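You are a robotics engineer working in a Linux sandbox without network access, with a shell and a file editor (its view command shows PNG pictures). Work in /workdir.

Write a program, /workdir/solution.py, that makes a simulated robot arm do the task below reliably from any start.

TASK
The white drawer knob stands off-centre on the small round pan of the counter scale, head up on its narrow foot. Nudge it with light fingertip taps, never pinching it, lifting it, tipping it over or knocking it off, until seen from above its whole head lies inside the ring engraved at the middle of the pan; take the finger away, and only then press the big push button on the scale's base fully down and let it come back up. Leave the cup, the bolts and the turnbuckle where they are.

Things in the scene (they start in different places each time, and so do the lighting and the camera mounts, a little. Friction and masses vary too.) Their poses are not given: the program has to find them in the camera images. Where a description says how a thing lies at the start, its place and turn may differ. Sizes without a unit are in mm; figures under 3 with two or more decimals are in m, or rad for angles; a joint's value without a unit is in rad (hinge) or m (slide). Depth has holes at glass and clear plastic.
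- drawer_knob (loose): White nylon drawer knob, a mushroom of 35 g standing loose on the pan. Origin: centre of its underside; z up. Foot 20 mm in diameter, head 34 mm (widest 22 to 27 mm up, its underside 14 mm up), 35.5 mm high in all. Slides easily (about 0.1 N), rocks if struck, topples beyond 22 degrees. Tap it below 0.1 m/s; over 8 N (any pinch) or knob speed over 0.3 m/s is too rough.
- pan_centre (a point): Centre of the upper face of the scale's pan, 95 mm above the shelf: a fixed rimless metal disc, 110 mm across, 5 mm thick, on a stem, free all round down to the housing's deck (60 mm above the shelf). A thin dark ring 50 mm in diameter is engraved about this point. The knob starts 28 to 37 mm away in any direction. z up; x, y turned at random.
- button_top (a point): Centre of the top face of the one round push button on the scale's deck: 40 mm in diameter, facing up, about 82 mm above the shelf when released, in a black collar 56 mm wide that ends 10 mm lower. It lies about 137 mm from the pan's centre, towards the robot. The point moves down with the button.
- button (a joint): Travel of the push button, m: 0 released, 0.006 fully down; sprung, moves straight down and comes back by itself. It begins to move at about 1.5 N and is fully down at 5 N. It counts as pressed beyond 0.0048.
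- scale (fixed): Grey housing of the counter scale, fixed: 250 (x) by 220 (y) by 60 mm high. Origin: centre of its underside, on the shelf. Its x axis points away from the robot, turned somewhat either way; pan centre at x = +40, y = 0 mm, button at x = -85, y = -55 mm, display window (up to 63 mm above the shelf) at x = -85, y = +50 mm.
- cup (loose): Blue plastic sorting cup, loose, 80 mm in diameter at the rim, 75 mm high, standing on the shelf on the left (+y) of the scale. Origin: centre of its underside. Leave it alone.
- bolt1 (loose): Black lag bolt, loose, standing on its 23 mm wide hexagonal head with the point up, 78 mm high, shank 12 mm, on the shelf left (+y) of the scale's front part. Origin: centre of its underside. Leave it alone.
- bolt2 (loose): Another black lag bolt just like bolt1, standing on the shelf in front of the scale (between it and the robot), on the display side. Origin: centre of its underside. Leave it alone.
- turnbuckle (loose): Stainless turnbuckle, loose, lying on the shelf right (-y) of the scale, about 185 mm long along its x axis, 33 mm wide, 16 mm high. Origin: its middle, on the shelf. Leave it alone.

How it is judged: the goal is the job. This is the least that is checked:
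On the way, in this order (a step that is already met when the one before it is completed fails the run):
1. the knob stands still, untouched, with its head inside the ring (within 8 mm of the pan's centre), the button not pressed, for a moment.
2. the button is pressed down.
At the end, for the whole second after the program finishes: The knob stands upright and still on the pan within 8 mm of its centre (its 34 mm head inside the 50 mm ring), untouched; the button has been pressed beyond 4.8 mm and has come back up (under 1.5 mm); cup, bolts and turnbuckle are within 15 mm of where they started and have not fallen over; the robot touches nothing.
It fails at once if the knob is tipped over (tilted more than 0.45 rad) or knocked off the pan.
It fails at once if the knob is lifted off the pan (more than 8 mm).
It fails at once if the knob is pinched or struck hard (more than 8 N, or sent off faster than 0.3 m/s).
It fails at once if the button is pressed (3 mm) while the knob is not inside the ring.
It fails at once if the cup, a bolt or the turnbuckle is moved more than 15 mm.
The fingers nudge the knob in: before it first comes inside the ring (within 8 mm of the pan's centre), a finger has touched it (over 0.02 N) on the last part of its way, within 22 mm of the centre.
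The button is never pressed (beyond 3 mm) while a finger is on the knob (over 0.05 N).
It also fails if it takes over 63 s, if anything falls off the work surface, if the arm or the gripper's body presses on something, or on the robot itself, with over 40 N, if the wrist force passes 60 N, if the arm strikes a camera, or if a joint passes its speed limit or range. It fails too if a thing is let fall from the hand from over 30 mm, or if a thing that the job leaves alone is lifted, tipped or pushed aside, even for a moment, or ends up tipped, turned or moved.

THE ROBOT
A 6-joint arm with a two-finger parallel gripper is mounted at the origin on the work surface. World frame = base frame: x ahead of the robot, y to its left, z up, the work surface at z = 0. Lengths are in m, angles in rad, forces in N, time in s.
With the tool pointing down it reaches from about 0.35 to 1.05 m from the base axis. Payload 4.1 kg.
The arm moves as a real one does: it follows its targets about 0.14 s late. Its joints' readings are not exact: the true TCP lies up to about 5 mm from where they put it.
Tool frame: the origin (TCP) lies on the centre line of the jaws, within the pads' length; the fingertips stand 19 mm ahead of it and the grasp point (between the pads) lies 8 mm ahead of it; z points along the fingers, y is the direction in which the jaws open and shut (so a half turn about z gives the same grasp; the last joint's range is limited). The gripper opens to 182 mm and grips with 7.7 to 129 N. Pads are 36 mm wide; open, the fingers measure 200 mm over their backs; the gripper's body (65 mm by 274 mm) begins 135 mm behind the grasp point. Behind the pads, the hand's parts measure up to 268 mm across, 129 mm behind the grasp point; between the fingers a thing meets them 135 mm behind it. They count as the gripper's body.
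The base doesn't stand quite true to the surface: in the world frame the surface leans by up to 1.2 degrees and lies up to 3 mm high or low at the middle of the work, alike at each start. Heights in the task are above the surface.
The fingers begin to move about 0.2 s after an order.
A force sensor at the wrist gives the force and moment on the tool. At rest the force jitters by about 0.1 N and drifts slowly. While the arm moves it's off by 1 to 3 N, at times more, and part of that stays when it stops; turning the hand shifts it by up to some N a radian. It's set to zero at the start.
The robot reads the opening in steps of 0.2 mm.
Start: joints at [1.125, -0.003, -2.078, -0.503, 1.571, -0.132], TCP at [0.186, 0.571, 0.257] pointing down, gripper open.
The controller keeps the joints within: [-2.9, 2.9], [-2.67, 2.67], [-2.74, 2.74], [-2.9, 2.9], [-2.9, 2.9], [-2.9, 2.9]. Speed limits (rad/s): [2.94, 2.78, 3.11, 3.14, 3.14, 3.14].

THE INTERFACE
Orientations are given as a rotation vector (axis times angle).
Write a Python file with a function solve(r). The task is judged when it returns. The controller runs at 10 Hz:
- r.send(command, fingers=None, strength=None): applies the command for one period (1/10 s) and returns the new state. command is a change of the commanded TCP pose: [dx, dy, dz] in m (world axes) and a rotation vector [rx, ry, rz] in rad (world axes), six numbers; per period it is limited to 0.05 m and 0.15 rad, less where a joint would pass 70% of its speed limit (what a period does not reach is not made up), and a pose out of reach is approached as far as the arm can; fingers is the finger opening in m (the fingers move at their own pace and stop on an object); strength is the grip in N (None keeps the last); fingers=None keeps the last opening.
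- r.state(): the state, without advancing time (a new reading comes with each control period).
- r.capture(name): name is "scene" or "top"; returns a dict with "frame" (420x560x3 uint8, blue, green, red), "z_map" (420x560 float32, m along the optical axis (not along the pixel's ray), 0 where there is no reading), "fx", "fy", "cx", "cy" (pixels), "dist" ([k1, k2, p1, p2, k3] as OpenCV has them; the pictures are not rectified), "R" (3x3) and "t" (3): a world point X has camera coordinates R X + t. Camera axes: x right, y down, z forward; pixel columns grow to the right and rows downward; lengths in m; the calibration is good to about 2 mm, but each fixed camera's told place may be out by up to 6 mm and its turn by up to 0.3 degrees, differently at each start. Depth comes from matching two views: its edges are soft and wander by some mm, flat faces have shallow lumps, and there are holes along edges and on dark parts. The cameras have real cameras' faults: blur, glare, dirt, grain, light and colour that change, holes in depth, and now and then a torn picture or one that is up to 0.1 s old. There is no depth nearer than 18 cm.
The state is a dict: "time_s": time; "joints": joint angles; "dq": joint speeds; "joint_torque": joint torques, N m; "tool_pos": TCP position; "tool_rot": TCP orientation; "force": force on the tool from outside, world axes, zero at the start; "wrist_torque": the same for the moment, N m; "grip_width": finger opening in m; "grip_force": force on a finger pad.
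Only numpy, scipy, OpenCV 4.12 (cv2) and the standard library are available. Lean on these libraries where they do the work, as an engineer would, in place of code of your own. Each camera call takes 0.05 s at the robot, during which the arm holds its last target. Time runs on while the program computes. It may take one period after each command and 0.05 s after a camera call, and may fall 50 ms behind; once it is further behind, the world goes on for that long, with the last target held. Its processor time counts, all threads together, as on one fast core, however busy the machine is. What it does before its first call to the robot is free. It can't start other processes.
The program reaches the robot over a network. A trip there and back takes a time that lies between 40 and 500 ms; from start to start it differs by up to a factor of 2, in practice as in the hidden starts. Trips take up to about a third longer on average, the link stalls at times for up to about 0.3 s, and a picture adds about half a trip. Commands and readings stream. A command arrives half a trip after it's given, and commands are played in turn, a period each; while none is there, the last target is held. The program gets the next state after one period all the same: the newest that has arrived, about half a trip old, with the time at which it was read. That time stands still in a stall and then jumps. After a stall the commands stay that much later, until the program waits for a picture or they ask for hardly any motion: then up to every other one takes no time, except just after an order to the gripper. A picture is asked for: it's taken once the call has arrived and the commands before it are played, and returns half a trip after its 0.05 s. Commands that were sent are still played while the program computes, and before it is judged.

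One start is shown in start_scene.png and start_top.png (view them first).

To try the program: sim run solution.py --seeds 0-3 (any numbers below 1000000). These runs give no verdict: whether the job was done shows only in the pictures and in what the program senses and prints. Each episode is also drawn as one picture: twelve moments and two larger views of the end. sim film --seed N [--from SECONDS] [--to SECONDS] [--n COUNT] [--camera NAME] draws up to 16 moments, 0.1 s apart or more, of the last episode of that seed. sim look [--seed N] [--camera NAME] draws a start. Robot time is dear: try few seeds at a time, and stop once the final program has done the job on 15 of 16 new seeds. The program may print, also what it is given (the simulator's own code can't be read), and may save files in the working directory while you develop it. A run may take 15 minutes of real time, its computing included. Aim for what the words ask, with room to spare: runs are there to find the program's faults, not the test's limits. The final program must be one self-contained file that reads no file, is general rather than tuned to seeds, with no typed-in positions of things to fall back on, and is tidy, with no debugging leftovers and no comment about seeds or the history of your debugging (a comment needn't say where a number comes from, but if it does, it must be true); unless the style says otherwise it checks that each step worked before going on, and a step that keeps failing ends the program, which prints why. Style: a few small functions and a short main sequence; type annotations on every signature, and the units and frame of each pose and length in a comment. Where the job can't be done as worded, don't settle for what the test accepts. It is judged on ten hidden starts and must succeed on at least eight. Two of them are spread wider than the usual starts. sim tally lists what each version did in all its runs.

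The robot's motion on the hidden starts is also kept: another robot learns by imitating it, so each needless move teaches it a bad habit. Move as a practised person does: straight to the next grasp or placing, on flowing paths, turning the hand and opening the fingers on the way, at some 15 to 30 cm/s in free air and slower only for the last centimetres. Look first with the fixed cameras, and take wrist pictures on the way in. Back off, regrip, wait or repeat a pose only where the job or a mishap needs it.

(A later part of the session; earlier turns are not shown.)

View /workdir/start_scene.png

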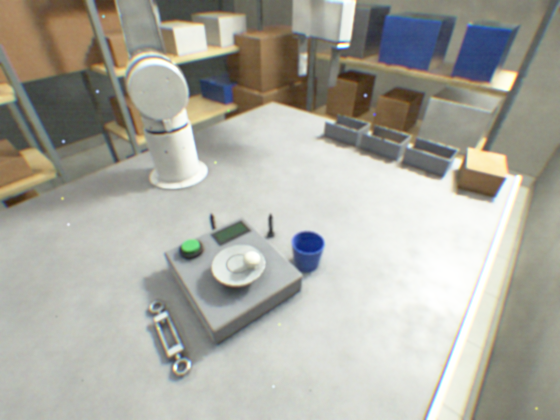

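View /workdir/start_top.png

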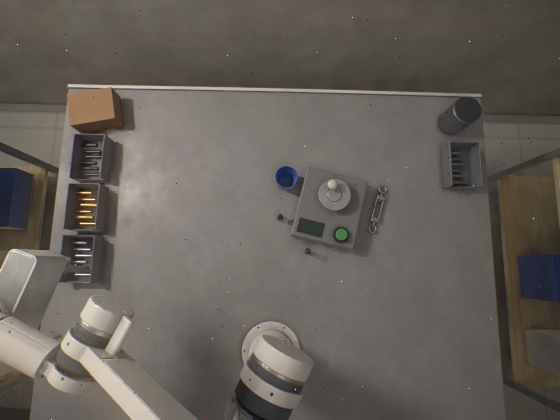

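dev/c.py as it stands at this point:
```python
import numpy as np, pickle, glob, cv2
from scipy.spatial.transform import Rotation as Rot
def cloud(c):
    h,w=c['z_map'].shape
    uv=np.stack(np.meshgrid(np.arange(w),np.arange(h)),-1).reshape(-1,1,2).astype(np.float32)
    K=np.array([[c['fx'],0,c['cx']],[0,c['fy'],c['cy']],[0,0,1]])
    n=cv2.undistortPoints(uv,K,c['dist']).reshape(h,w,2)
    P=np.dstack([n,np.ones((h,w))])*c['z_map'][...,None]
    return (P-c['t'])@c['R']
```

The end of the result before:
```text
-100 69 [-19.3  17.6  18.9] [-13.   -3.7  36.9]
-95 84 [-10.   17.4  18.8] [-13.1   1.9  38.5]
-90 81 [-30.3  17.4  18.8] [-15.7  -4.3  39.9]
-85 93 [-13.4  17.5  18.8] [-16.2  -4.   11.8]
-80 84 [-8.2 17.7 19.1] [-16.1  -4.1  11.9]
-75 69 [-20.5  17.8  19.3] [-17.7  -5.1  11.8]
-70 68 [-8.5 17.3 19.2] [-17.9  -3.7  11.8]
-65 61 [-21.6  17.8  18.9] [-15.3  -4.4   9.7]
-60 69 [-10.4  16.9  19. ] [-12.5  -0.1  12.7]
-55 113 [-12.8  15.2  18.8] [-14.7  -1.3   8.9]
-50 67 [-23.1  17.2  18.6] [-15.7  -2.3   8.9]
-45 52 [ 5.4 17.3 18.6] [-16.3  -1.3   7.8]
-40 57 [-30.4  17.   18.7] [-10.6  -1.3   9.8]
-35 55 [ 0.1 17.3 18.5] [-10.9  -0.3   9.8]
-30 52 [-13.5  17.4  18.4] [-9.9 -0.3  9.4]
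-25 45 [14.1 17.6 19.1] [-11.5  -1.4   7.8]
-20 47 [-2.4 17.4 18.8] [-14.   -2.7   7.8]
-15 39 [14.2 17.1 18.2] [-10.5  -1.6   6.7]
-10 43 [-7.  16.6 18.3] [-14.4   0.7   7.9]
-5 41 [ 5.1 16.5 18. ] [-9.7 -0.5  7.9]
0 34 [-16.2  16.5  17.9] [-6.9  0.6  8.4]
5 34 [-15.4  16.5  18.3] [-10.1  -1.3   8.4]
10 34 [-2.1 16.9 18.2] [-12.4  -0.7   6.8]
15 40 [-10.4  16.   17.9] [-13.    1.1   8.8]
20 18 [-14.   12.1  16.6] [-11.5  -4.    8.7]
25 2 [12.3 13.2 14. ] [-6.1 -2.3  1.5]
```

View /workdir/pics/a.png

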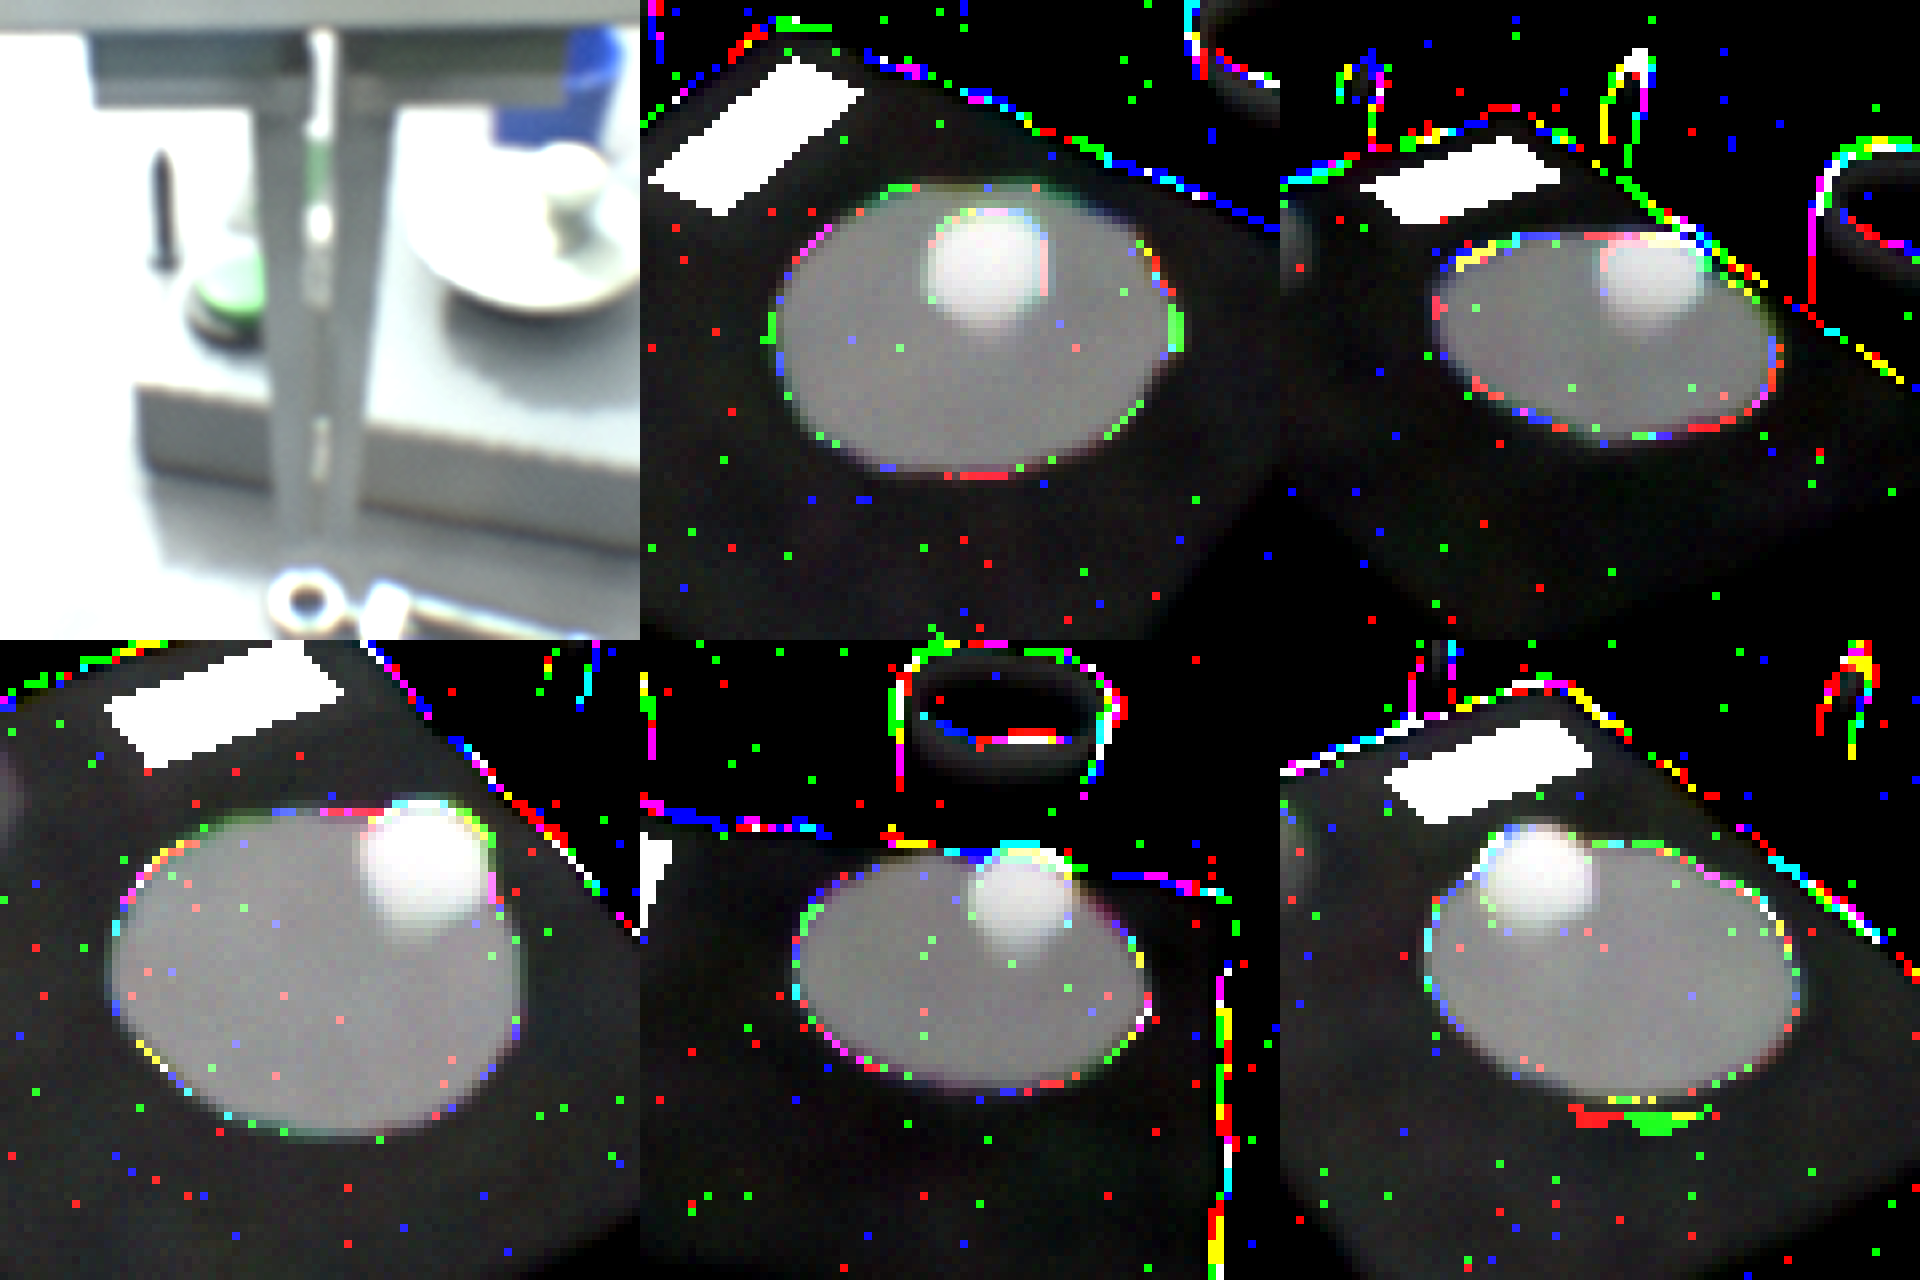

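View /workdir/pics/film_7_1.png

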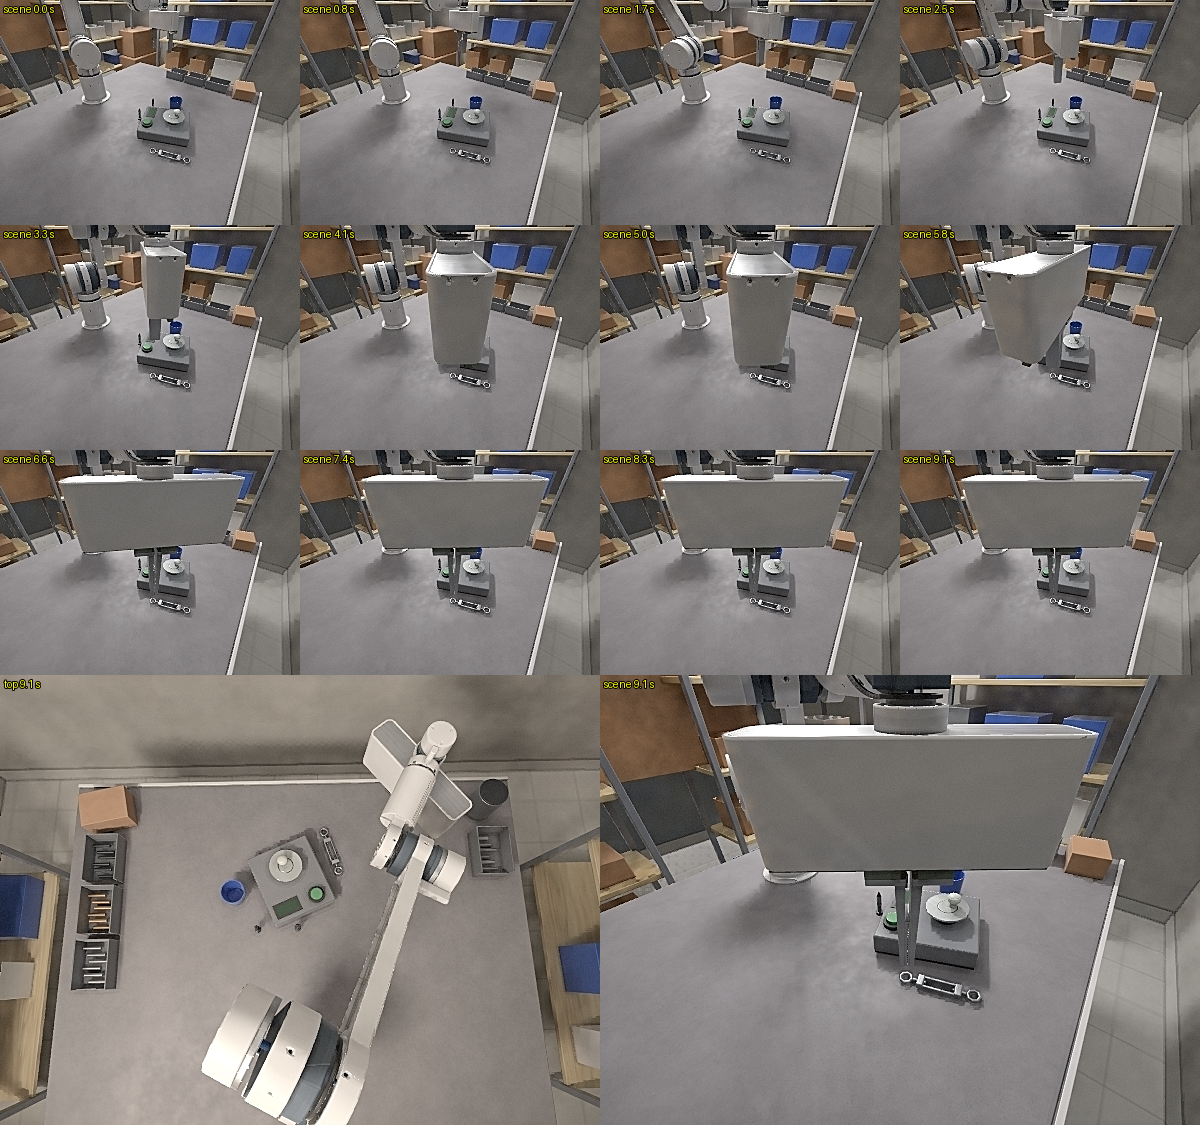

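```bash
cd /workdir; cat > dev/p.py <<'E'
from c import *
from scipy.optimize import least_squares
from scipy import ndimage
import time
def K(c): return np.array([[c['fx'],0,c['cx']],[0,c['fy'],c['cy']],[0,0,1]])
def proj(c,X): return cv2.projectPoints(X.reshape(-1,3),cv2.Rodrigues(c['R'])[0],c['t'],K(c),c['dist'])[0].reshape(X.shape[:-1]+(2,))
def find(c):
    P=cloud(c); P[c['z_map']==0]=np.nan; eye=-c['R'].T@c['t']
    rad=np.hypot(P[...,0],P[...,1]); area=(rad>.3)&(rad<1.05)&(P[...,0]>.2)
    T=P[area&(abs(P[...,2])<.025)][::40]; A=np.c_[T[:,:2],np.ones(len(T))]
    pl=least_squares(lambda a:A@a-T[:,2],np.zeros(3),loss='soft_l1',f_scale=.002).x
    H=P[...,2]-P[...,:2]@pl[:2]-pl[2]
    m=ndimage.binary_opening(area&(abs(H-.095)<.01)&(abs(P[...,1])<.45),iterations=2); l,n=ndimage.label(m); m=l==np.bincount(l[m]).argmax()
    c0=np.median(P[m],0); h=np.median(H[m]); H-=h
    he=eye[2]-eye[:2]@pl[:2]-pl[2]-h
    on=lambda z:eye+(P-eye)*((he-z)/(he-H))[...,None]
    near=np.linalg.norm(P[...,:2]-c0[:2],axis=-1)<.08
    kn=near&(H>.012)
    solid=ndimage.binary_fill_holes(near&(H>-.015))
    rim=solid&~ndimage.binary_erosion(solid)&~ndimage.binary_dilation(kn,iterations=2)&np.isfinite(H)
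    Q=on(-.0025)[rim][:,:2]
    f=least_squares(lambda a:np.linalg.norm(Q-a[:2],axis=1)-a[2],np.r_[c0[:2],.055],loss='soft_l1',f_scale=.002).x
    pan=np.r_[f[:2],f[:2]@pl[:2]+pl[2]+h]
    k1=on(.024)[near&(H>.016)][:,:2].mean(0)
    mm=near&(H>.02); q=P[mm][:,:2]; hh=H[mm]
    g=least_squares(lambda a:np.hypot(np.linalg.norm(q-a,axis=1),(hh-.0245)*17/11)-.017,k1,loss='soft_l1',f_scale=.002)
    return pl,h,pan,f[2],k1,g.x,(np.linalg.norm(q-k1,axis=1),hh)
def circ(c,ctr,R,signed=False):
    g=cv2.GaussianBlur(c['frame'].astype(np.float32).mean(2),(0,0),.5)
    a=np.linspace(0,2*np.pi,40,endpoint=False); u=np.c_[np.cos(a),np.sin(a),0*a]
    d=np.arange(-.006,.0061,.0004); G=np.stack(np.meshgrid(d,d,[0]),-1).reshape(-1,1,3)+ctr
    s=lambda r:ndimage.map_coordinates(g,proj(c,G+r*u).T[::-1],order=3).T
    e=s(R-.0015)-s(R+.0015); sc=(np.sqrt(abs(e))*(np.sign(e) if signed else 1)).mean(1)
    return G[sc.argmax(),0]
if __name__=='__main__':
  np.set_printoptions(precision=1,suppress=True,linewidth=200); ims=[]
  for f in sorted(glob.glob('data/g*.pkl')):
    caps=pickle.load(open(f,'rb')); print(f)
    for c in caps[:4]:
        pl,h,pan,R,k1,k2,_=find(c)
        print(c['name'][:3],pl*1e3,round(h*1e3,1),pan*1e3,round(R*1e3,1),'cen',(k1-pan[:2])*1e3,'fit',(k2-pan[:2])*1e3,end=' ')
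        if c['name']=='top':
            p=circ(c,pan,.055,True);k=circ(c,np.r_[k1,pan[2]+.0245],.017); print('col',(k-p)[:2]*1e3,'dp',(p-pan)[:2]*1e3,end='')
            u,v=proj(c,p).astype(int); im=cv2.resize(c['frame'][v-20:v+20,u-20:u+20],(400,400),interpolation=cv2.INTER_CUBIC)
            a=np.linspace(0,2*np.pi,20,endpoint=False); w=np.c_[np.cos(a),np.sin(a),0*a]
            for x in np.r_[proj(c,p+.055*w),proj(c,k+.017*w)]: cv2.circle(im,tuple(((x-[u-20,v-20]+.5)*10).astype(int).tolist()),1,(0,0,255),-1)
            ims.append(im)
        print()
  cv2.imwrite('pics/a.png',np.vstack([np.hstack(ims[i:i+4]) for i in(0,4,8)]))
E
python3 dev/p.py
```

View /workdir/pics/a.png

```text
data/g88308387.pkl
sce [-7.4 -9.6  0.5] 93.9 [ 546.8 -157.4   91.9] 54.1 cen [ 7.8 -0.3] fit [ 9.7 -1.4] 
top [ -9.8 -10.8   3.8] 95.2 [ 547.4 -161.3   95.3] 52.4 cen [ 8.2 -1.6] fit [7.6 0.5] col [ 9.8 -1.2] dp [0.  0.4]
sce [-7.3 -9.5  0.4] 94.3 [ 546.4 -157.2   92.2] 54.5 cen [8.  0.3] fit [ 9.4 -0.8] 
top [ -9.5 -10.4   3.8] 94.9 [ 548.9 -161.7   95.1] 52.6 cen [ 9.3 -0.1] fit [12.   0.7] col [ 9.7 -1.3] dp [-1.6  0.8]
data/g88308700.pkl
sce [-8.2 -2.1 -0.2] 95.1 [682.4 178.6  88.9] 53.6 cen [11.1  1.9] fit [11.1  4. ] 
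top [-5.1 -6.3 -1. ] 94.7 [691.  176.6  89.1] 52.8 cen [12.6  3.9] fit [10.5  2.9] col [13.   3.9] dp [ 1.2 -0.8]
sce [-8.7 -1.9  0.1] 95.4 [684.4 178.   89.2] 53.2 cen [9.5 0.6] fit [9.4 4.8] 
top [-5.9 -6.3 -0.5] 94.5 [690.9 177.2  88.7] 51.5 cen [12.3  3.3] fit [12.7  3.7] col [13.1  4.1] dp [ 1.6 -1.2]
data/g88308842.pkl
sce [-12.9  -4.4  10.7] 95.1 [ 656.3 -100.4   97.8] 53.8 cen [14.2 26. ] fit [14.3 26.8] 
top [-8.9 -5.9  5.3] 93.7 [660.1 -96.5  93.7] 51.5 cen [15.2 26.3] fit [14.1 23.6] col [16.4 27.9] dp [ 0.8 -1.2]
sce [-12.8  -4.6  10.6] 95.0 [655.6 -99.8  97.6] 54.2 cen [15.5 26.1] fit [16.  26.6] 
top [-8.9 -6.3  5.4] 93.9 [660.5 -97.1  94.1] 51.5 cen [16. 26.] fit [15.5 28.7] col [16.4 27.6] dp [ 0.  -0.4]
data/g88309013.pkl
sce [-7.5 -5.  -0.5] 94.8 [608.2  30.8  89.5] 54.3 cen [10.6  9.6] fit [ 9.7 11.4] 
top [-10.5  -2.    4.1] 94.2 [602.1  40.9  92. ] 52.5 cen [10.2  8.6] fit [10.3  9.4] col [10.2  9.8] dp [0.  0.4]
sce [-7.3 -4.8 -0.6] 94.8 [608.8  30.8  89.6] 53.6 cen [10.9  7.2] fit [ 8.5 10.2] 
top [-10.7  -2.2   4.4] 93.9 [602.6  40.9  91.7] 53.1 cen [10.  9.] fit [7.8 6.3] col [10.   9.8] dp [-0.4  0.4]
data/g88311535.pkl
sce [-11.   -6.8   7.9] 94.5 [637.   22.5  95.2] 53.5 cen [-22.3  -7. ] fit [-23.   -5.5] 
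top [-10.1  -6.9  -6.1] 94.2 [637.6  21.4  81.4] 53.4 cen [-25.2  -7.6] fit [-23.4  -9.4] col [-23.6  -7.2] dp [-0.4  0. ]
sce [-11.2  -6.6   7.9] 94.7 [636.5  22.5  95.4] 53.8 cen [-22.6  -8.1] fit [-23.   -6.3] 
top [-10.2  -7.1  -6.1] 94.2 [637.   21.6  81.5] 52.7 cen [-24.   -7.4] fit [-26.6  -8.2] col [-23.6  -7.8] dp [0. 0.]
data/g88311777.pkl
sce [-11.2  -9.9   2.9] 94.7 [676.2 -53.1  90.5] 54.8 cen [ 20.3 -21.4] fit [ 19.9 -22.6] 
top [-8.6 -7.2  1.3] 93.8 [676.  -52.6  89.6] 52.3 cen [ 17.8 -21.9] fit [ 20.8 -26.5] col [ 21.4 -21.1] dp [-1.2 -0.8]
sce [-11.   -9.7   2.8] 94.8 [675.8 -53.4  90.7] 54.0 cen [ 20.4 -21.4] fit [ 19.9 -22.2] 
top [-9.7 -7.   1.8] 94.9 [675.5 -53.6  90.5] 51.6 cen [ 17.4 -22. ] fit [ 19.1 -26.6] col [ 21.  -20.8] dp [-0.8  0. ]
```

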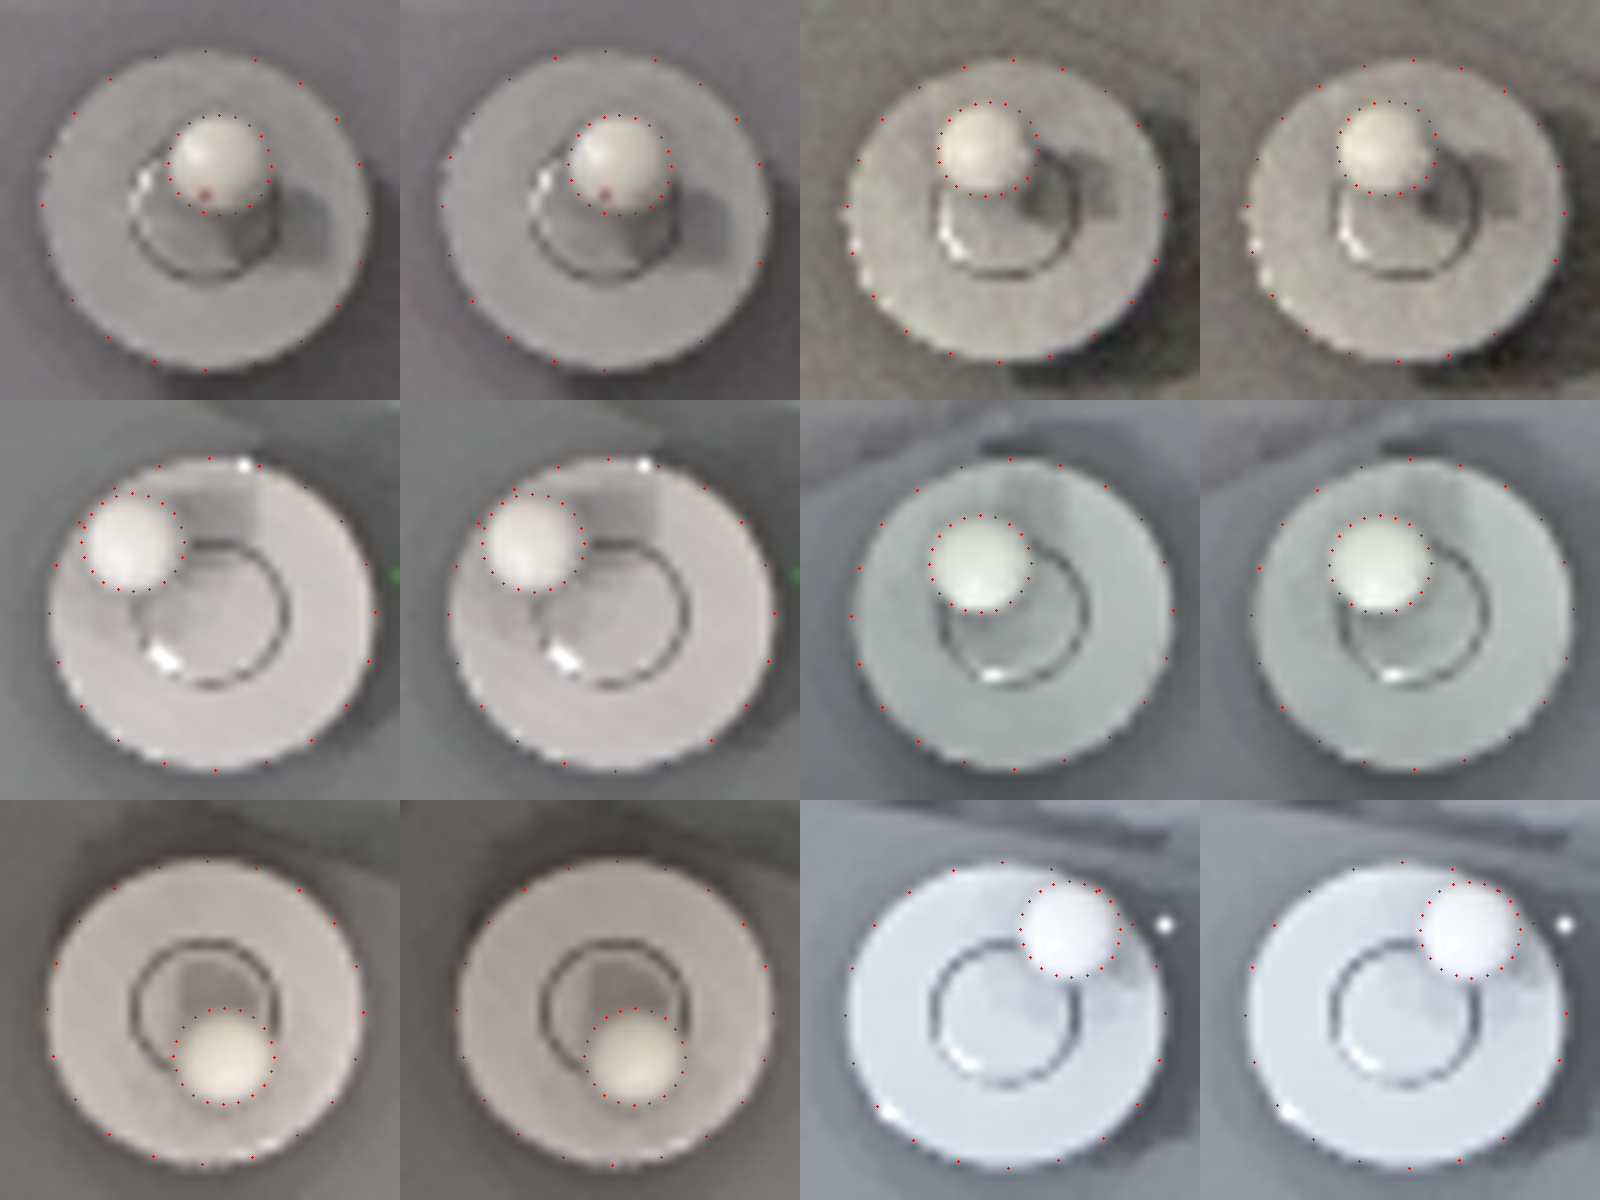

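```bash
cd /workdir; cat > dev/v3.py <<'E'
from c import *
o=pickle.load(open('data/hand.pkl','rb'))
im=np.full((1300,1500,3),255,np.uint8)
for (c,_,s),col in zip(o,[(0,0,255),(255,0,0)]):
    P=cloud(c)[c['z_map']>0]; Q=Rot.from_rotvec(s['tool_rot']).inv().apply(P-s['tool_pos'])*1e3; Q[:,2]=19-Q[:,2]
    Q=Q[(abs(Q[:,0])<55)&(abs(Q[:,1])<160)&(Q[:,2]>-15)&(Q[:,2]<300)]
    for x,y,z in Q:
        im[int(910-3*z),int(500+3*y)]=col; im[int(910-3*z),int(1250+3*x)]=col
        if 160<z<240: im[int(1125+3*x),int(500+3*y)]=col
    b=Q[(Q[:,2]>160)&(Q[:,2]<240)]
    print('x',np.median(b[abs(b[:,1])<100,0]) if (abs(b[:,1])<100).any() else 0,'y',np.median(b[abs(b[:,0])<15,1]),'top',np.median(Q[(abs(Q[:,0])<20)&(abs(Q[:,1])>50)&(abs(Q[:,1])<120)&(Q[:,2]>200),2]))
cv2.imwrite('pics/a.png',im)
E
python3 dev/v3.py 2>/dev/null
```

View /workdir/pics/a.png

```text
x -36.11832395236092 y nan top 257.11086764226854
x 32.719428821357155 y 137.8137768772758 top 257.2892840287349
```

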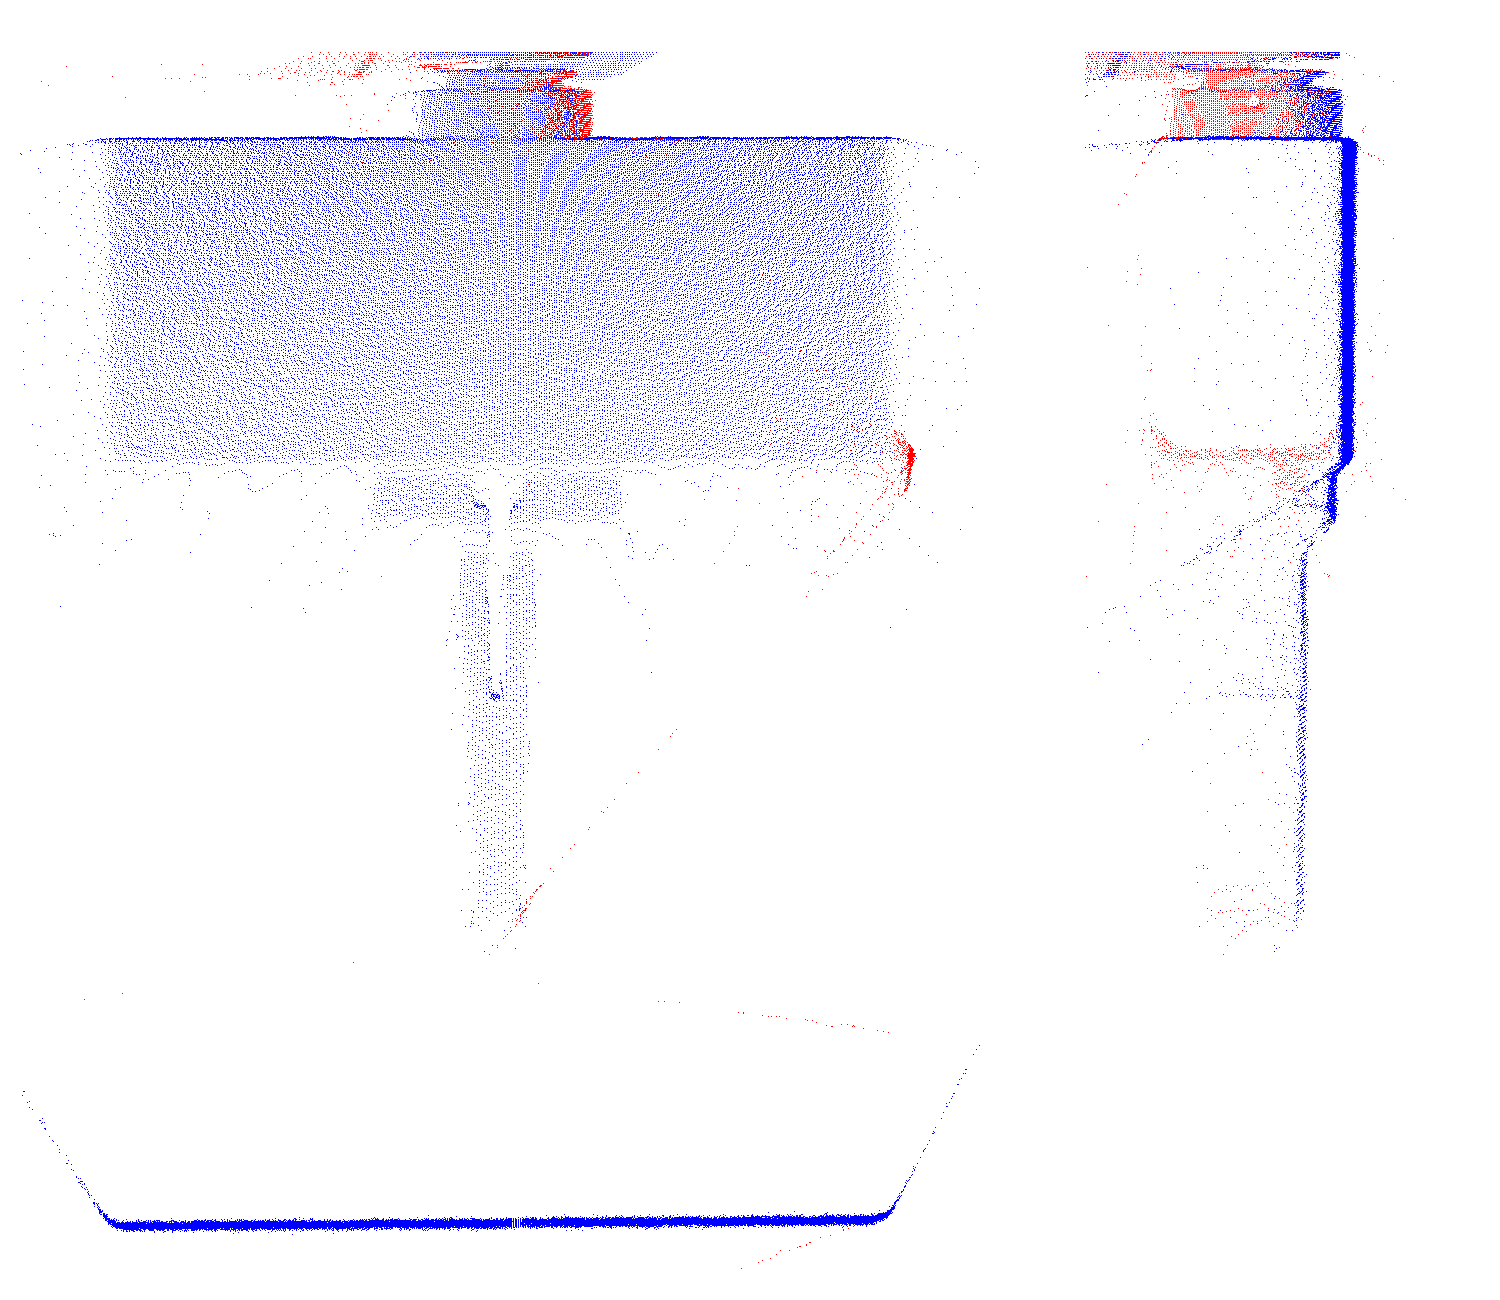

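```bash
cd /workdir; cat > solution.py <<'E'
"""Tap the drawer knob into the ring on the scale's pan, then press the scale's button.

The shut fingers form a flat blade, which moves the round knob along the blade's normal.
Pan, knob, button and the hand itself are all measured in the scene camera's depth, so
the errors of the camera's mount and of the arm's readings cancel.

Units are m, rad, N and s. Points are in the world frame unless a comment says otherwise;
"seen" points are world points as the scene camera reports them. The hand always points
down: its pose is `tip`, the middle of the fingertips, and `yaw`, the heading of tool x.
"""
from dataclasses import dataclass
from typing import Any, Callable

import cv2
import numpy as np
from numpy.linalg import norm
from scipy import ndimage
from scipy.optimize import least_squares
from scipy.spatial.transform import Rotation

Array = np.ndarray
UP = np.array([0.0, 0.0, 1.0])
PERIOD = 0.1  # s

# The things, m.
DECK_HEIGHT, BUTTON_HEIGHT, PAN_HEIGHT = 0.060, 0.082, 0.095  # above the shelf
PAN_RADIUS, PAN_TO_BUTTON, BUTTON_TRAVEL = 0.055, 0.137, 0.006
HEAD_RADIUS, HEAD_HALF_HEIGHT = 0.017, 0.011
HEAD_HEIGHT = 0.0245  # middle of the knob's head above the pan

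# The shut hand, m.
TIP_AHEAD = 0.019  # fingertips ahead of the TCP
BLADE_HALF_WIDTH, BLADE_HALF_THICKNESS = 0.018, 0.009  # along tool x and y, at the tips
BLADE_TAPER = 0.035  # growth of the half thickness per m above the tips
BODY_HALF_SIZE, BODY_CORNER = np.array([0.0325, 0.137]), 0.010  # along tool x and y; radius
BODY_BOTTOM, BODY_TOP = 0.146, 0.257  # above the tips

# The motion.
FREE_SPEED, NEAR_SPEED, TAP_SPEED, PRESS_SPEED = 0.27, 0.10, 0.025, 0.005  # m/s
TURN_SPEED = 1.1  # rad/s
CLEAR_HEIGHT, READY_HEIGHT, TAP_HEIGHT = 0.070, 0.025, 0.010  # m, tips above the pan
HOVER_HEIGHT = 0.035  # m, tips above the button
READY_GAP, TAP_GAP = 0.020, 0.004  # m, blade to head on arriving and between taps
TAP_LENGTH = 0.013  # m, the farthest that one tap moves the knob
CENTRED = 0.005  # m, accepted distance of the knob from the centre (the ring allows 0.008)
PRESS_FORCE = 8.0  # N, more than the button's spring gives: the button is on its stop
ROUNDS, LOOKS = 4, 4  # tries at centring the knob and at taking a measurement


class StepFailed(Exception):
    """A step did not work; the message says why."""


def require(condition: bool, reason: str) -> None:
    if not condition:
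        raise StepFailed(reason)


@dataclass
class View:
    points: Array  # rows x columns x 3, seen; NaN where there is no depth
    eye: Array  # the camera's centre


@dataclass
class Scale:
    pan: Array  # centre of the pan's upper face, seen
    button: Array  # centre of the released button's top, seen
    normal: Array  # of the shelf and the pan, seen
    eye: Array  # centre of the camera that saw it


def look(r: Any) -> View:
    """Take a depth picture with the scene camera."""
    shot = r.capture("scene")
    depth = np.where(shot["z_map"] > 0, shot["z_map"], np.nan)
    pixels = np.dstack(np.indices(depth.shape, dtype=np.float32)[::-1])
    matrix = np.array([[shot["fx"], 0, shot["cx"]], [0, shot["fy"], shot["cy"]], [0, 0, 1]])
    rays = cv2.undistortPoints(pixels.reshape(-1, 1, 2), matrix, shot["dist"])
    in_camera = np.dstack([rays.reshape(pixels.shape) * depth[..., None], depth])
    return View((in_camera - shot["t"]) @ shot["R"], -shot["t"] @ shot["R"])


def measure(r: Any, find: Callable[[View], Array]) -> Array:
    """Mean of what `find` gives on two pictures that agree to 3 mm (one may be torn)."""
    results, reason = [], "the pictures disagree"
    for _ in range(2 * LOOKS):
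        try:
            new = find(look(r))
        except StepFailed as failure:
            reason = str(failure)
            continue
        for old in results:
            if np.abs(new - old).max() < 0.003:
                return (new + old) / 2
        results.append(new)
    raise StepFailed(reason)


def robust_fit(misfit: Callable[[Array], Array], guess: Array) -> Array:
    """Parameters that minimise `misfit` (m), discounting stray points."""
    return least_squares(misfit, guess, loss="cauchy", f_scale=0.002).x


def blobs(mask: Array, least: int) -> list[Array]:
    """Masks of the solid patches of at least `least` pixels."""
    labels, _ = ndimage.label(ndimage.binary_opening(mask, iterations=2))
    return [labels == i for i in np.flatnonzero(np.bincount(labels.ravel()) >= least) if i]


def find_shelf(view: View) -> tuple[Array, Array]:
    """The shelf's normal, and each pixel's height above it (NaN beyond the arm's reach)."""
    in_reach = norm(view.points[..., :2], axis=-1) < 1.1
    shelf = view.points[in_reach & (np.abs(view.points[..., 2]) < 0.025)][::50]
    require(len(shelf) > 100, "the shelf is not in view")
    plane = robust_fit(lambda p: shelf @ [p[0], p[1], 1] - p[2], np.zeros(3))
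    normal = np.array([plane[0], plane[1], 1])
    return normal, np.where(in_reach, view.points @ normal - plane[2], np.nan)


def find_pan(view: View, height: Array, normal: Array) -> Array:
    """Seen centre of the disc that has the pan's height and size, with the deck around it."""
    for face in blobs(np.abs(height - PAN_HEIGHT) < 0.008, 150):
        middle = np.median(view.points[face], axis=0)
        level = np.median(view.points[face] @ normal)
        near = norm(view.points[..., :2] - middle[:2], axis=-1) < PAN_RADIUS + 0.025
        disc = ndimage.binary_fill_holes(near & (height > PAN_HEIGHT - 0.015))
        knob = ndimage.binary_dilation(near & (height > PAN_HEIGHT + 0.012), iterations=2)
        edge = disc & ~ndimage.binary_erosion(disc) & ~knob
        if edge.sum() < 30 or (np.abs(height[near] - DECK_HEIGHT) < 0.006).sum() < 100:
            continue
        rays = view.points[edge] - view.eye  # depth is soft at edges: use directions only
        rim = view.eye + rays * ((level - 0.0025 - view.eye @ normal) / (rays @ normal))[:, None]
        x, y, radius = robust_fit(lambda p: norm(rim[:, :2] - p[:2], axis=1) - p[2],
                                  np.append(middle[:2], PAN_RADIUS))
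        if abs(radius - PAN_RADIUS) < 0.004:
            return np.array([x, y, level - normal[:2] @ [x, y]])
    raise StepFailed("the pan is not in view")


def find_button(view: View, height: Array, pan: Array) -> Array:
    """Seen centre of the button's top."""
    offset = view.points[..., :2] - pan[:2]
    place = (np.abs(norm(offset, axis=-1) - PAN_TO_BUTTON) < 0.028) & (offset @ pan[:2] < 0)
    tops = blobs(place & (np.abs(height - BUTTON_HEIGHT) < 0.005), 20)
    require(bool(tops), "the button is not in view")
    return np.median(view.points[max(tops, key=np.sum)], axis=0)


def find_knob(view: View, pan: Array, normal: Array) -> Array:
    """Seen centre of the upright knob's underside, from an ellipsoid fitted to its head."""
    points = view.points[norm(view.points - pan, axis=-1) < PAN_RADIUS + 0.025] - pan
    points[:, 2] = points @ normal - HEAD_HEIGHT
    head = points[(points[:, 2] > -0.005) & (points[:, 2] < HEAD_HALF_HEIGHT + 0.005)]
    require(len(head) > 20 and head[:, 2].max() > 0.006, "no knob is seen standing on the pan")
    head[:, 2] *= HEAD_RADIUS / HEAD_HALF_HEIGHT
    offset = robust_fit(lambda p: norm(head - np.append(p, 0), axis=1) - HEAD_RADIUS,
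                        np.median(head[:, :2], axis=0))
    return pan + np.append(offset, 0)


def survey(view: View) -> Array:
    """Rows: the seen knob, then the fields of a Scale."""
    normal, height = find_shelf(view)
    pan = find_pan(view, height, normal)
    button = find_button(view, height, pan)
    return np.array([find_knob(view, pan, normal), pan, button, normal, view.eye])


def find_button_travel(view: View, scale: Scale) -> Array:
    """How far the button's top lies below where it was at the start."""
    top = view.points[norm(view.points - scale.button, axis=-1) < 0.016]
    require(len(top) > 10, "the button is hidden")
    return scale.button[2] - np.median(top[:, 2])


def hand_distance(points: Array, tip: Array, yaw: float) -> Array:
    """Signed distance of points from the shut hand: a tapered blade under a rounded box."""
    local = Rotation.from_euler("z", -yaw).apply(points - tip)
    across, z = np.abs(local[:, :2]), local[:, 2]
    blade = np.max([across[:, 0] - BLADE_HALF_WIDTH, -z, z - BODY_BOTTOM,
                    across[:, 1] - BLADE_HALF_THICKNESS - BLADE_TAPER * z], axis=0)
    beyond = across - BODY_HALF_SIZE + BODY_CORNER
    side = norm(beyond.clip(0), axis=1) + beyond.max(axis=1).clip(max=0) - BODY_CORNER
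    return np.minimum(blade, np.max([side, BODY_BOTTOM - z, z - BODY_TOP], axis=0))


def find_tip(view: View, tip: Array, yaw: float) -> Array:
    """Seen fingertips, from the hand's shape fitted near the expected `tip`."""
    points = view.points[norm(view.points - tip, axis=-1) < 0.32]
    points = points[hand_distance(points, tip, yaw) < 0.018]
    rise = points[:, 2] - tip[2]
    blade, body = points[(rise > 0.020) & (rise < 0.110)], points[rise > BODY_BOTTOM + 0.010]
    points = np.vstack([blade, body[::1 + len(body) // 1500]])
    require(len(points) > 200, "the hand is not in view")
    seen = robust_fit(lambda p: hand_distance(points, p, yaw), tip)
    misfit = np.median(np.abs(hand_distance(points, seen, yaw)))
    require(misfit < 0.002 and norm(seen - tip) < 0.022, "the hand is not seen where it should be")
    return seen


class Arm:
    """Moves the shut hand, pointing down, through seen points."""

    def __init__(self, r: Any) -> None:
        self.r = r
        self.state = r.state()
        self.rotation = Rotation.from_rotvec(self.state["tool_rot"])  # commanded, tool to world
        self.yaw = self.rotation.as_euler("xyz")[2]
        self.tip = self.state["tool_pos"] - TIP_AHEAD * UP  # commanded, seen
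        self.tip_to_tcp = TIP_AHEAD * UP  # from the seen tip to the arm's own TCP reading

    def step(self, tip: Array, yaw: float) -> None:
        """Command a pose for one period."""
        rotation = Rotation.from_euler("xyz", [np.pi, 0, yaw])
        command = np.append(tip - self.tip, (rotation * self.rotation.inv()).as_rotvec())
        self.state = self.r.send(command, fingers=0.0, strength=20.0)
        self.tip, self.yaw, self.rotation = tip, yaw, rotation

    def move(self, legs: list[tuple[Array, float]], yaw: float | None = None) -> None:
        """Follow (point, speed) legs with rounded corners, turning on those in free air."""
        turn = 0.0 if yaw is None else yaw - self.yaw
        poses, times = [np.append(self.tip, self.yaw)], [0.0]
        for point, speed in legs:
            pose = np.append(point, self.yaw + turn if speed == FREE_SPEED else poses[-1][3])
            change = pose - poses[-1]
            times.append(times[-1] + max(norm(change[:3]) / speed, abs(change[3]) / TURN_SPEED))
            poses.append(pose)
        blend = 2 if any(speed == FREE_SPEED for _, speed in legs) else 1  # periods either way
        ticks = PERIOD * np.arange(-blend, np.ceil(times[-1] / PERIOD) + blend + 1)
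        path = np.column_stack([np.interp(ticks, times, axis) for axis in np.transpose(poses)])
        for pose in ndimage.gaussian_filter1d(path, 0.7 * blend, axis=0, mode="nearest",
                                              truncate=1.4)[1:]:
            self.step(pose[:3], pose[3])

    def settle(self) -> None:
        """Wait until the arm has caught up with its target."""
        for _ in range(20):
            if norm(self.state["tool_pos"] - self.tip - self.tip_to_tcp) < 0.0015:
                return
            self.step(self.tip, self.yaw)
        raise StepFailed("the arm did not reach its target")

    def locate(self) -> None:
        """Take over the camera's view of where the fingertips are."""
        require(self.state["grip_width"] < 0.002, "the fingers did not shut")
        seen = measure(self.r, lambda view: find_tip(view, self.tip, self.yaw))
        self.tip_to_tcp = self.tip_to_tcp + self.tip - seen
        self.tip = seen

    def nearest_yaw(self, yaws: Array, tip: Array) -> float:
        """The least turn to one of `yaws`, or a half turn from it, in the last joint's range."""
        options = np.add.outer(yaws, np.pi * np.arange(-2, 3)).ravel()
        options = options[np.abs(options - np.arctan2(tip[1], tip[0])) < 2.4]
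        return options[np.abs(options - self.yaw).argmin()]


def tap_knob(arm: Arm, scale: Scale, knob: Array) -> None:
    """Bring the blade down behind the seen `knob` and tap it to the pan's centre."""
    distance = norm(scale.pan - knob)
    ahead = (scale.pan - knob) / distance
    touch = knob - (HEAD_RADIUS + BLADE_HALF_THICKNESS) * ahead  # on the pan, under the tips
    ready = touch - READY_GAP * ahead
    yaw = arm.nearest_yaw(np.array([np.arctan2(ahead[0], -ahead[1])]), ready)
    arm.move([(lifted(arm.tip, scale), NEAR_SPEED), (ready + CLEAR_HEIGHT * UP, FREE_SPEED),
              (ready + READY_HEIGHT * UP, NEAR_SPEED)], yaw)
    arm.settle()
    arm.locate()
    touch = touch + TAP_HEIGHT * UP
    lead_in = [(touch - TAP_GAP * ahead, 2 * TAP_SPEED)]
    for advance in np.linspace(0, distance, int(np.ceil(distance / TAP_LENGTH)) + 1)[1:]:
        arm.move(lead_in + [(touch + advance * ahead, TAP_SPEED)])
        arm.settle()
        arm.move([(arm.tip - TAP_GAP * ahead, NEAR_SPEED)])
        lead_in = []


def lifted(tip: Array, scale: Scale) -> Array:
    """`tip`, raised if need be to a height that clears the knob."""
    return np.append(tip[:2], max(tip[2], scale.pan[2] + CLEAR_HEIGHT))


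def go_to_button(arm: Arm, scale: Scale) -> None:
    """Hover over the button, turned only as far as keeps pan and button in the camera's sight."""
    hover = scale.button + HOVER_HEIGHT * UP
    sight = np.linspace([scale.pan + HEAD_HEIGHT * UP, scale.button], scale.eye, 80).reshape(-1, 3)
    sight = sight[sight[:, 2] > hover[2] + BODY_BOTTOM / 2]
    yaws = arm.yaw + np.linspace(0, np.pi, 24, endpoint=False)
    room = np.array([hand_distance(sight, hover, yaw).min() for yaw in yaws])
    yaw = arm.nearest_yaw(yaws[room >= min(0.025, room.max())], hover)
    arm.move([(lifted(arm.tip, scale), NEAR_SPEED), (lifted(hover, scale), FREE_SPEED),
              (hover, NEAR_SPEED)], yaw)
    arm.settle()


def centre_knob(arm: Arm, scale: Scale, knob: Array) -> None:
    """Tap until the knob, seen with the hand away over the button, stands inside the ring."""
    for _ in range(ROUNDS):
        tap_knob(arm, scale, knob)
        go_to_button(arm, scale)
        knob = measure(arm.r, lambda view: find_knob(view, scale.pan, scale.normal))
        print(f"After the taps the knob is {1000 * norm(knob - scale.pan):.1f} mm off centre.")
        if norm(knob - scale.pan) < CENTRED:
            return
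    raise StepFailed("the knob would not come to the middle of the ring")


def press_button(arm: Arm, scale: Scale) -> None:
    """From the hover, press the button until its stop is felt, and let it come back up."""
    hover, unloaded = arm.tip, arm.state["force"][2]
    arm.move([(scale.button + 0.006 * UP, NEAR_SPEED), (scale.button - 0.002 * UP, TAP_SPEED)])
    floor = scale.button[2] - BUTTON_TRAVEL - 0.008
    while arm.state["force"][2] - unloaded < PRESS_FORCE and arm.tip[2] > floor:
        arm.step(arm.tip - PRESS_SPEED * PERIOD * UP, arm.yaw)
    force = arm.state["force"][2] - unloaded
    depth = (scale.button + arm.tip_to_tcp - arm.state["tool_pos"])[2]
    arm.move([(hover, NEAR_SPEED)])
    arm.settle()
    print(f"Pressed the button {1000 * depth:.1f} mm with {force:.1f} N.")
    require(force >= PRESS_FORCE, "the button's stop was not felt")
    travel = measure(arm.r, lambda view: find_button_travel(view, scale))
    require(travel < BUTTON_TRAVEL / 2, "the button did not come back up")


def solve(r: Any) -> None:
    try:
        knob, *fields = measure(r, survey)
        scale, arm = Scale(*fields), Arm(r)
        print(f"The knob starts {1000 * norm(knob - scale.pan):.1f} mm off centre.")
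        centre_knob(arm, scale, knob)
        press_button(arm, scale)
        print("Done.")
    except StepFailed as failure:
        print(f"Stopped: {failure}.")
E
cat > dev/tail.py <<'E'

_solve=solve
def _K(c): return np.array([[c['fx'],0,c['cx']],[0,c['fy'],c['cy']],[0,0,1]])
class _R:
    def __init__(s,r): s.r=r; s.caps=[]; s.log=[]
    def state(s): return s.r.state()
    def send(s,c,**k):
        st=s.r.send(c,**k); s.log.append((np.array(c),st)); return st
    def capture(s,n):
        c=s.r.capture(n); s.caps.append((n,c,s.r.state())); return c
_loc=Arm.locate
def _l(self):
    t=self.tip; _loc(self); print('locate',((self.tip-t)*1e3).round(1),'yaw',round(self.yaw,2),'t',self.r.state()['time_s'])
Arm.locate=_l
def solve(r):
    import pickle,time
    w=_R(r); w.capture('top'); _solve(w); print('T',r.state()['time_s'])
    for i in range(4): r.send([0,0,.025,0,0,0])
    for i in range(14): r.send([-.006,.03,0,0,0,0])
    w.capture('top'); w.capture('top')
    n=f'/workdir/data/r{int(time.time()*1000)%10**9}.pkl'; print(n)
    pickle.dump((w.caps,w.log),open(n,'wb'))
E
cat > dev/ev.py <<'E'
import sys; sys.path.insert(0,'/workdir')
from p import *
import solution as S
np.set_printoptions(precision=1,suppress=True,linewidth=200)
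class F:
    def __init__(s,c): s.c=c
    def capture(s,n): return s.c
def truth(c):
    pl,h,pan,R,k1,k2,_=find(c); p=circ(c,pan,.055,True);k=circ(c,np.r_[k1,pan[2]+.0245],.017)
    u,v=proj(c,p).astype(int); im=cv2.resize(c['frame'][v-20:v+20,u-20:u+20],(240,240),interpolation=cv2.INTER_CUBIC)
    return (k-p)[:2]*1e3,im
if __name__=='__main__':
  ims=[]
  for f in sorted(glob.glob('data/r*.pkl'))[-int(sys.argv[1]):]:
    caps,log=pickle.load(open(f,'rb'))
    a,i0=truth(caps[0][1]); b,i1=truth(caps[-1][1]); d=-a/np.linalg.norm(a); M=np.array([d,[-d[1],d[0]]])
    sv=np.mean([S.survey(S.look(F(c[1]))) for c in caps[1:3]],0); k=np.mean([S.find_knob(S.look(F(c[1])),sv[1],sv[3]) for c in caps[-4:-2]],0)
    v=(sv[1]-sv[4])[:2]; v=M@v
    print(f[5:],'pan',sv[1,:2]*1e3,'start',a,'starterr',M@((sv[0]-sv[1])[:2]*1e3-a),'END along/lat',M@b,'seen',M@(k-sv[1])[:2]*1e3,'viewang',round(np.degrees(np.arctan2(v[1],v[0]))))
    ims.append(np.vstack([i0,i1]))
  while len(ims)%8: ims.append(ims[0]*0)
  cv2.imwrite('pics/a.png',np.vstack([np.hstack(ims[i:i+8]) for i in range(0,len(ims),8)]))
E
cat > dev/off.py <<'E'
from ev import *
for f in sorted(glob.glob('data/g*.pkl')):
    for c in pickle.load(open(f,'rb'))[::2]:
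        t=time.process_time(); v=S.look(F(c)); t1=time.process_time(); s=S.survey(v); print((s[0]-s[1])*1e3,(s[2]-s[1])*1e3,np.linalg.norm((s[2]-s[1])[:2]).round(4),s[3]*1e3,round(t1-t,3),round(time.process_time()-t1,3))
E
python3 dev/off.py
```

```text
[10.  -1.4  0. ] [-116.7  -66.8  -11.3] 0.1344 [   7.1    9.9 1000. ] 0.037 0.058
[ 9.3 -0.9  0. ] [-114.4  -67.7  -11.2] 0.1329 [   6.9   10.3 1000. ] 0.026 0.053
[ 7.8 -1.3  0. ] [-117.9  -67.1  -12.1] 0.1356 [   7.3   10.2 1000. ] 0.021 0.05
[11.5  3.8  0. ] [-133.3   -1.8  -12.3] 0.1333 [   8.2    2.6 1000. ] 0.027 0.051
[8.9 5.5 0. ] [-136.2   -2.7  -13.2] 0.1363 [   8.1    2.9 1000. ] 0.021 0.068
[7.7 4.2 0. ] [-136.4   -3.3  -12. ] 0.1364 [   8.     2.8 1000. ] 0.021 0.053
[14.3 26.9  0. ] [-134.9    0.2  -12.3] 0.1349 [  12.7    4.5 1000. ] 0.021 0.051
[16.  26.7  0. ] [-133.9   -1.7  -11.7] 0.1339 [  12.8    4.7 1000. ] 0.02 0.05
[14.1 27.   0. ] [-134.4   -0.9  -12. ] 0.1344 [  12.9    4.6 1000. ] 0.022 0.052
[ 9.7 11.7  0. ] [ -90.1 -100.7  -12. ] 0.1351 [   7.6    5.6 1000. ] 0.023 0.052
[ 7.9 10.4  0. ] [ -90.6 -101.1  -12.5] 0.1358 [   7.5    5.2 1000. ] 0.021 0.051
[ 8.7 12.4  0. ] [ -90.2 -101.5  -12.4] 0.1358 [   7.4    5.  1000. ] 0.021 0.055
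[-22.9  -5.3   0. ] [-133.3  -10.1  -12.5] 0.1337 [  10.7    7.2 1000. ] 0.021 0.051
[-23.1  -6.2   0. ] [-132.2  -10.   -12.3] 0.1325 [  10.9    7.1 1000. ] 0.02 0.051
[-23.   -4.8   0. ] [-132.4  -11.2  -12.3] 0.1329 [  11.2    6.9 1000. ] 0.021 0.053
[ 19.9 -22.7   0. ] [-130.6  -34.3  -11.4] 0.1351 [  11.1   10.3 1000. ] 0.024 0.052
[ 19.9 -22.3   0. ] [-131.6  -33.1  -11.4] 0.1357 [  10.9   10.  1000. ] 0.021 0.051
[ 19.9 -22.    0. ] [-130.5  -33.2  -11.1] 0.1346 [  11.    10.2 1000. ] 0.02 0.051
```

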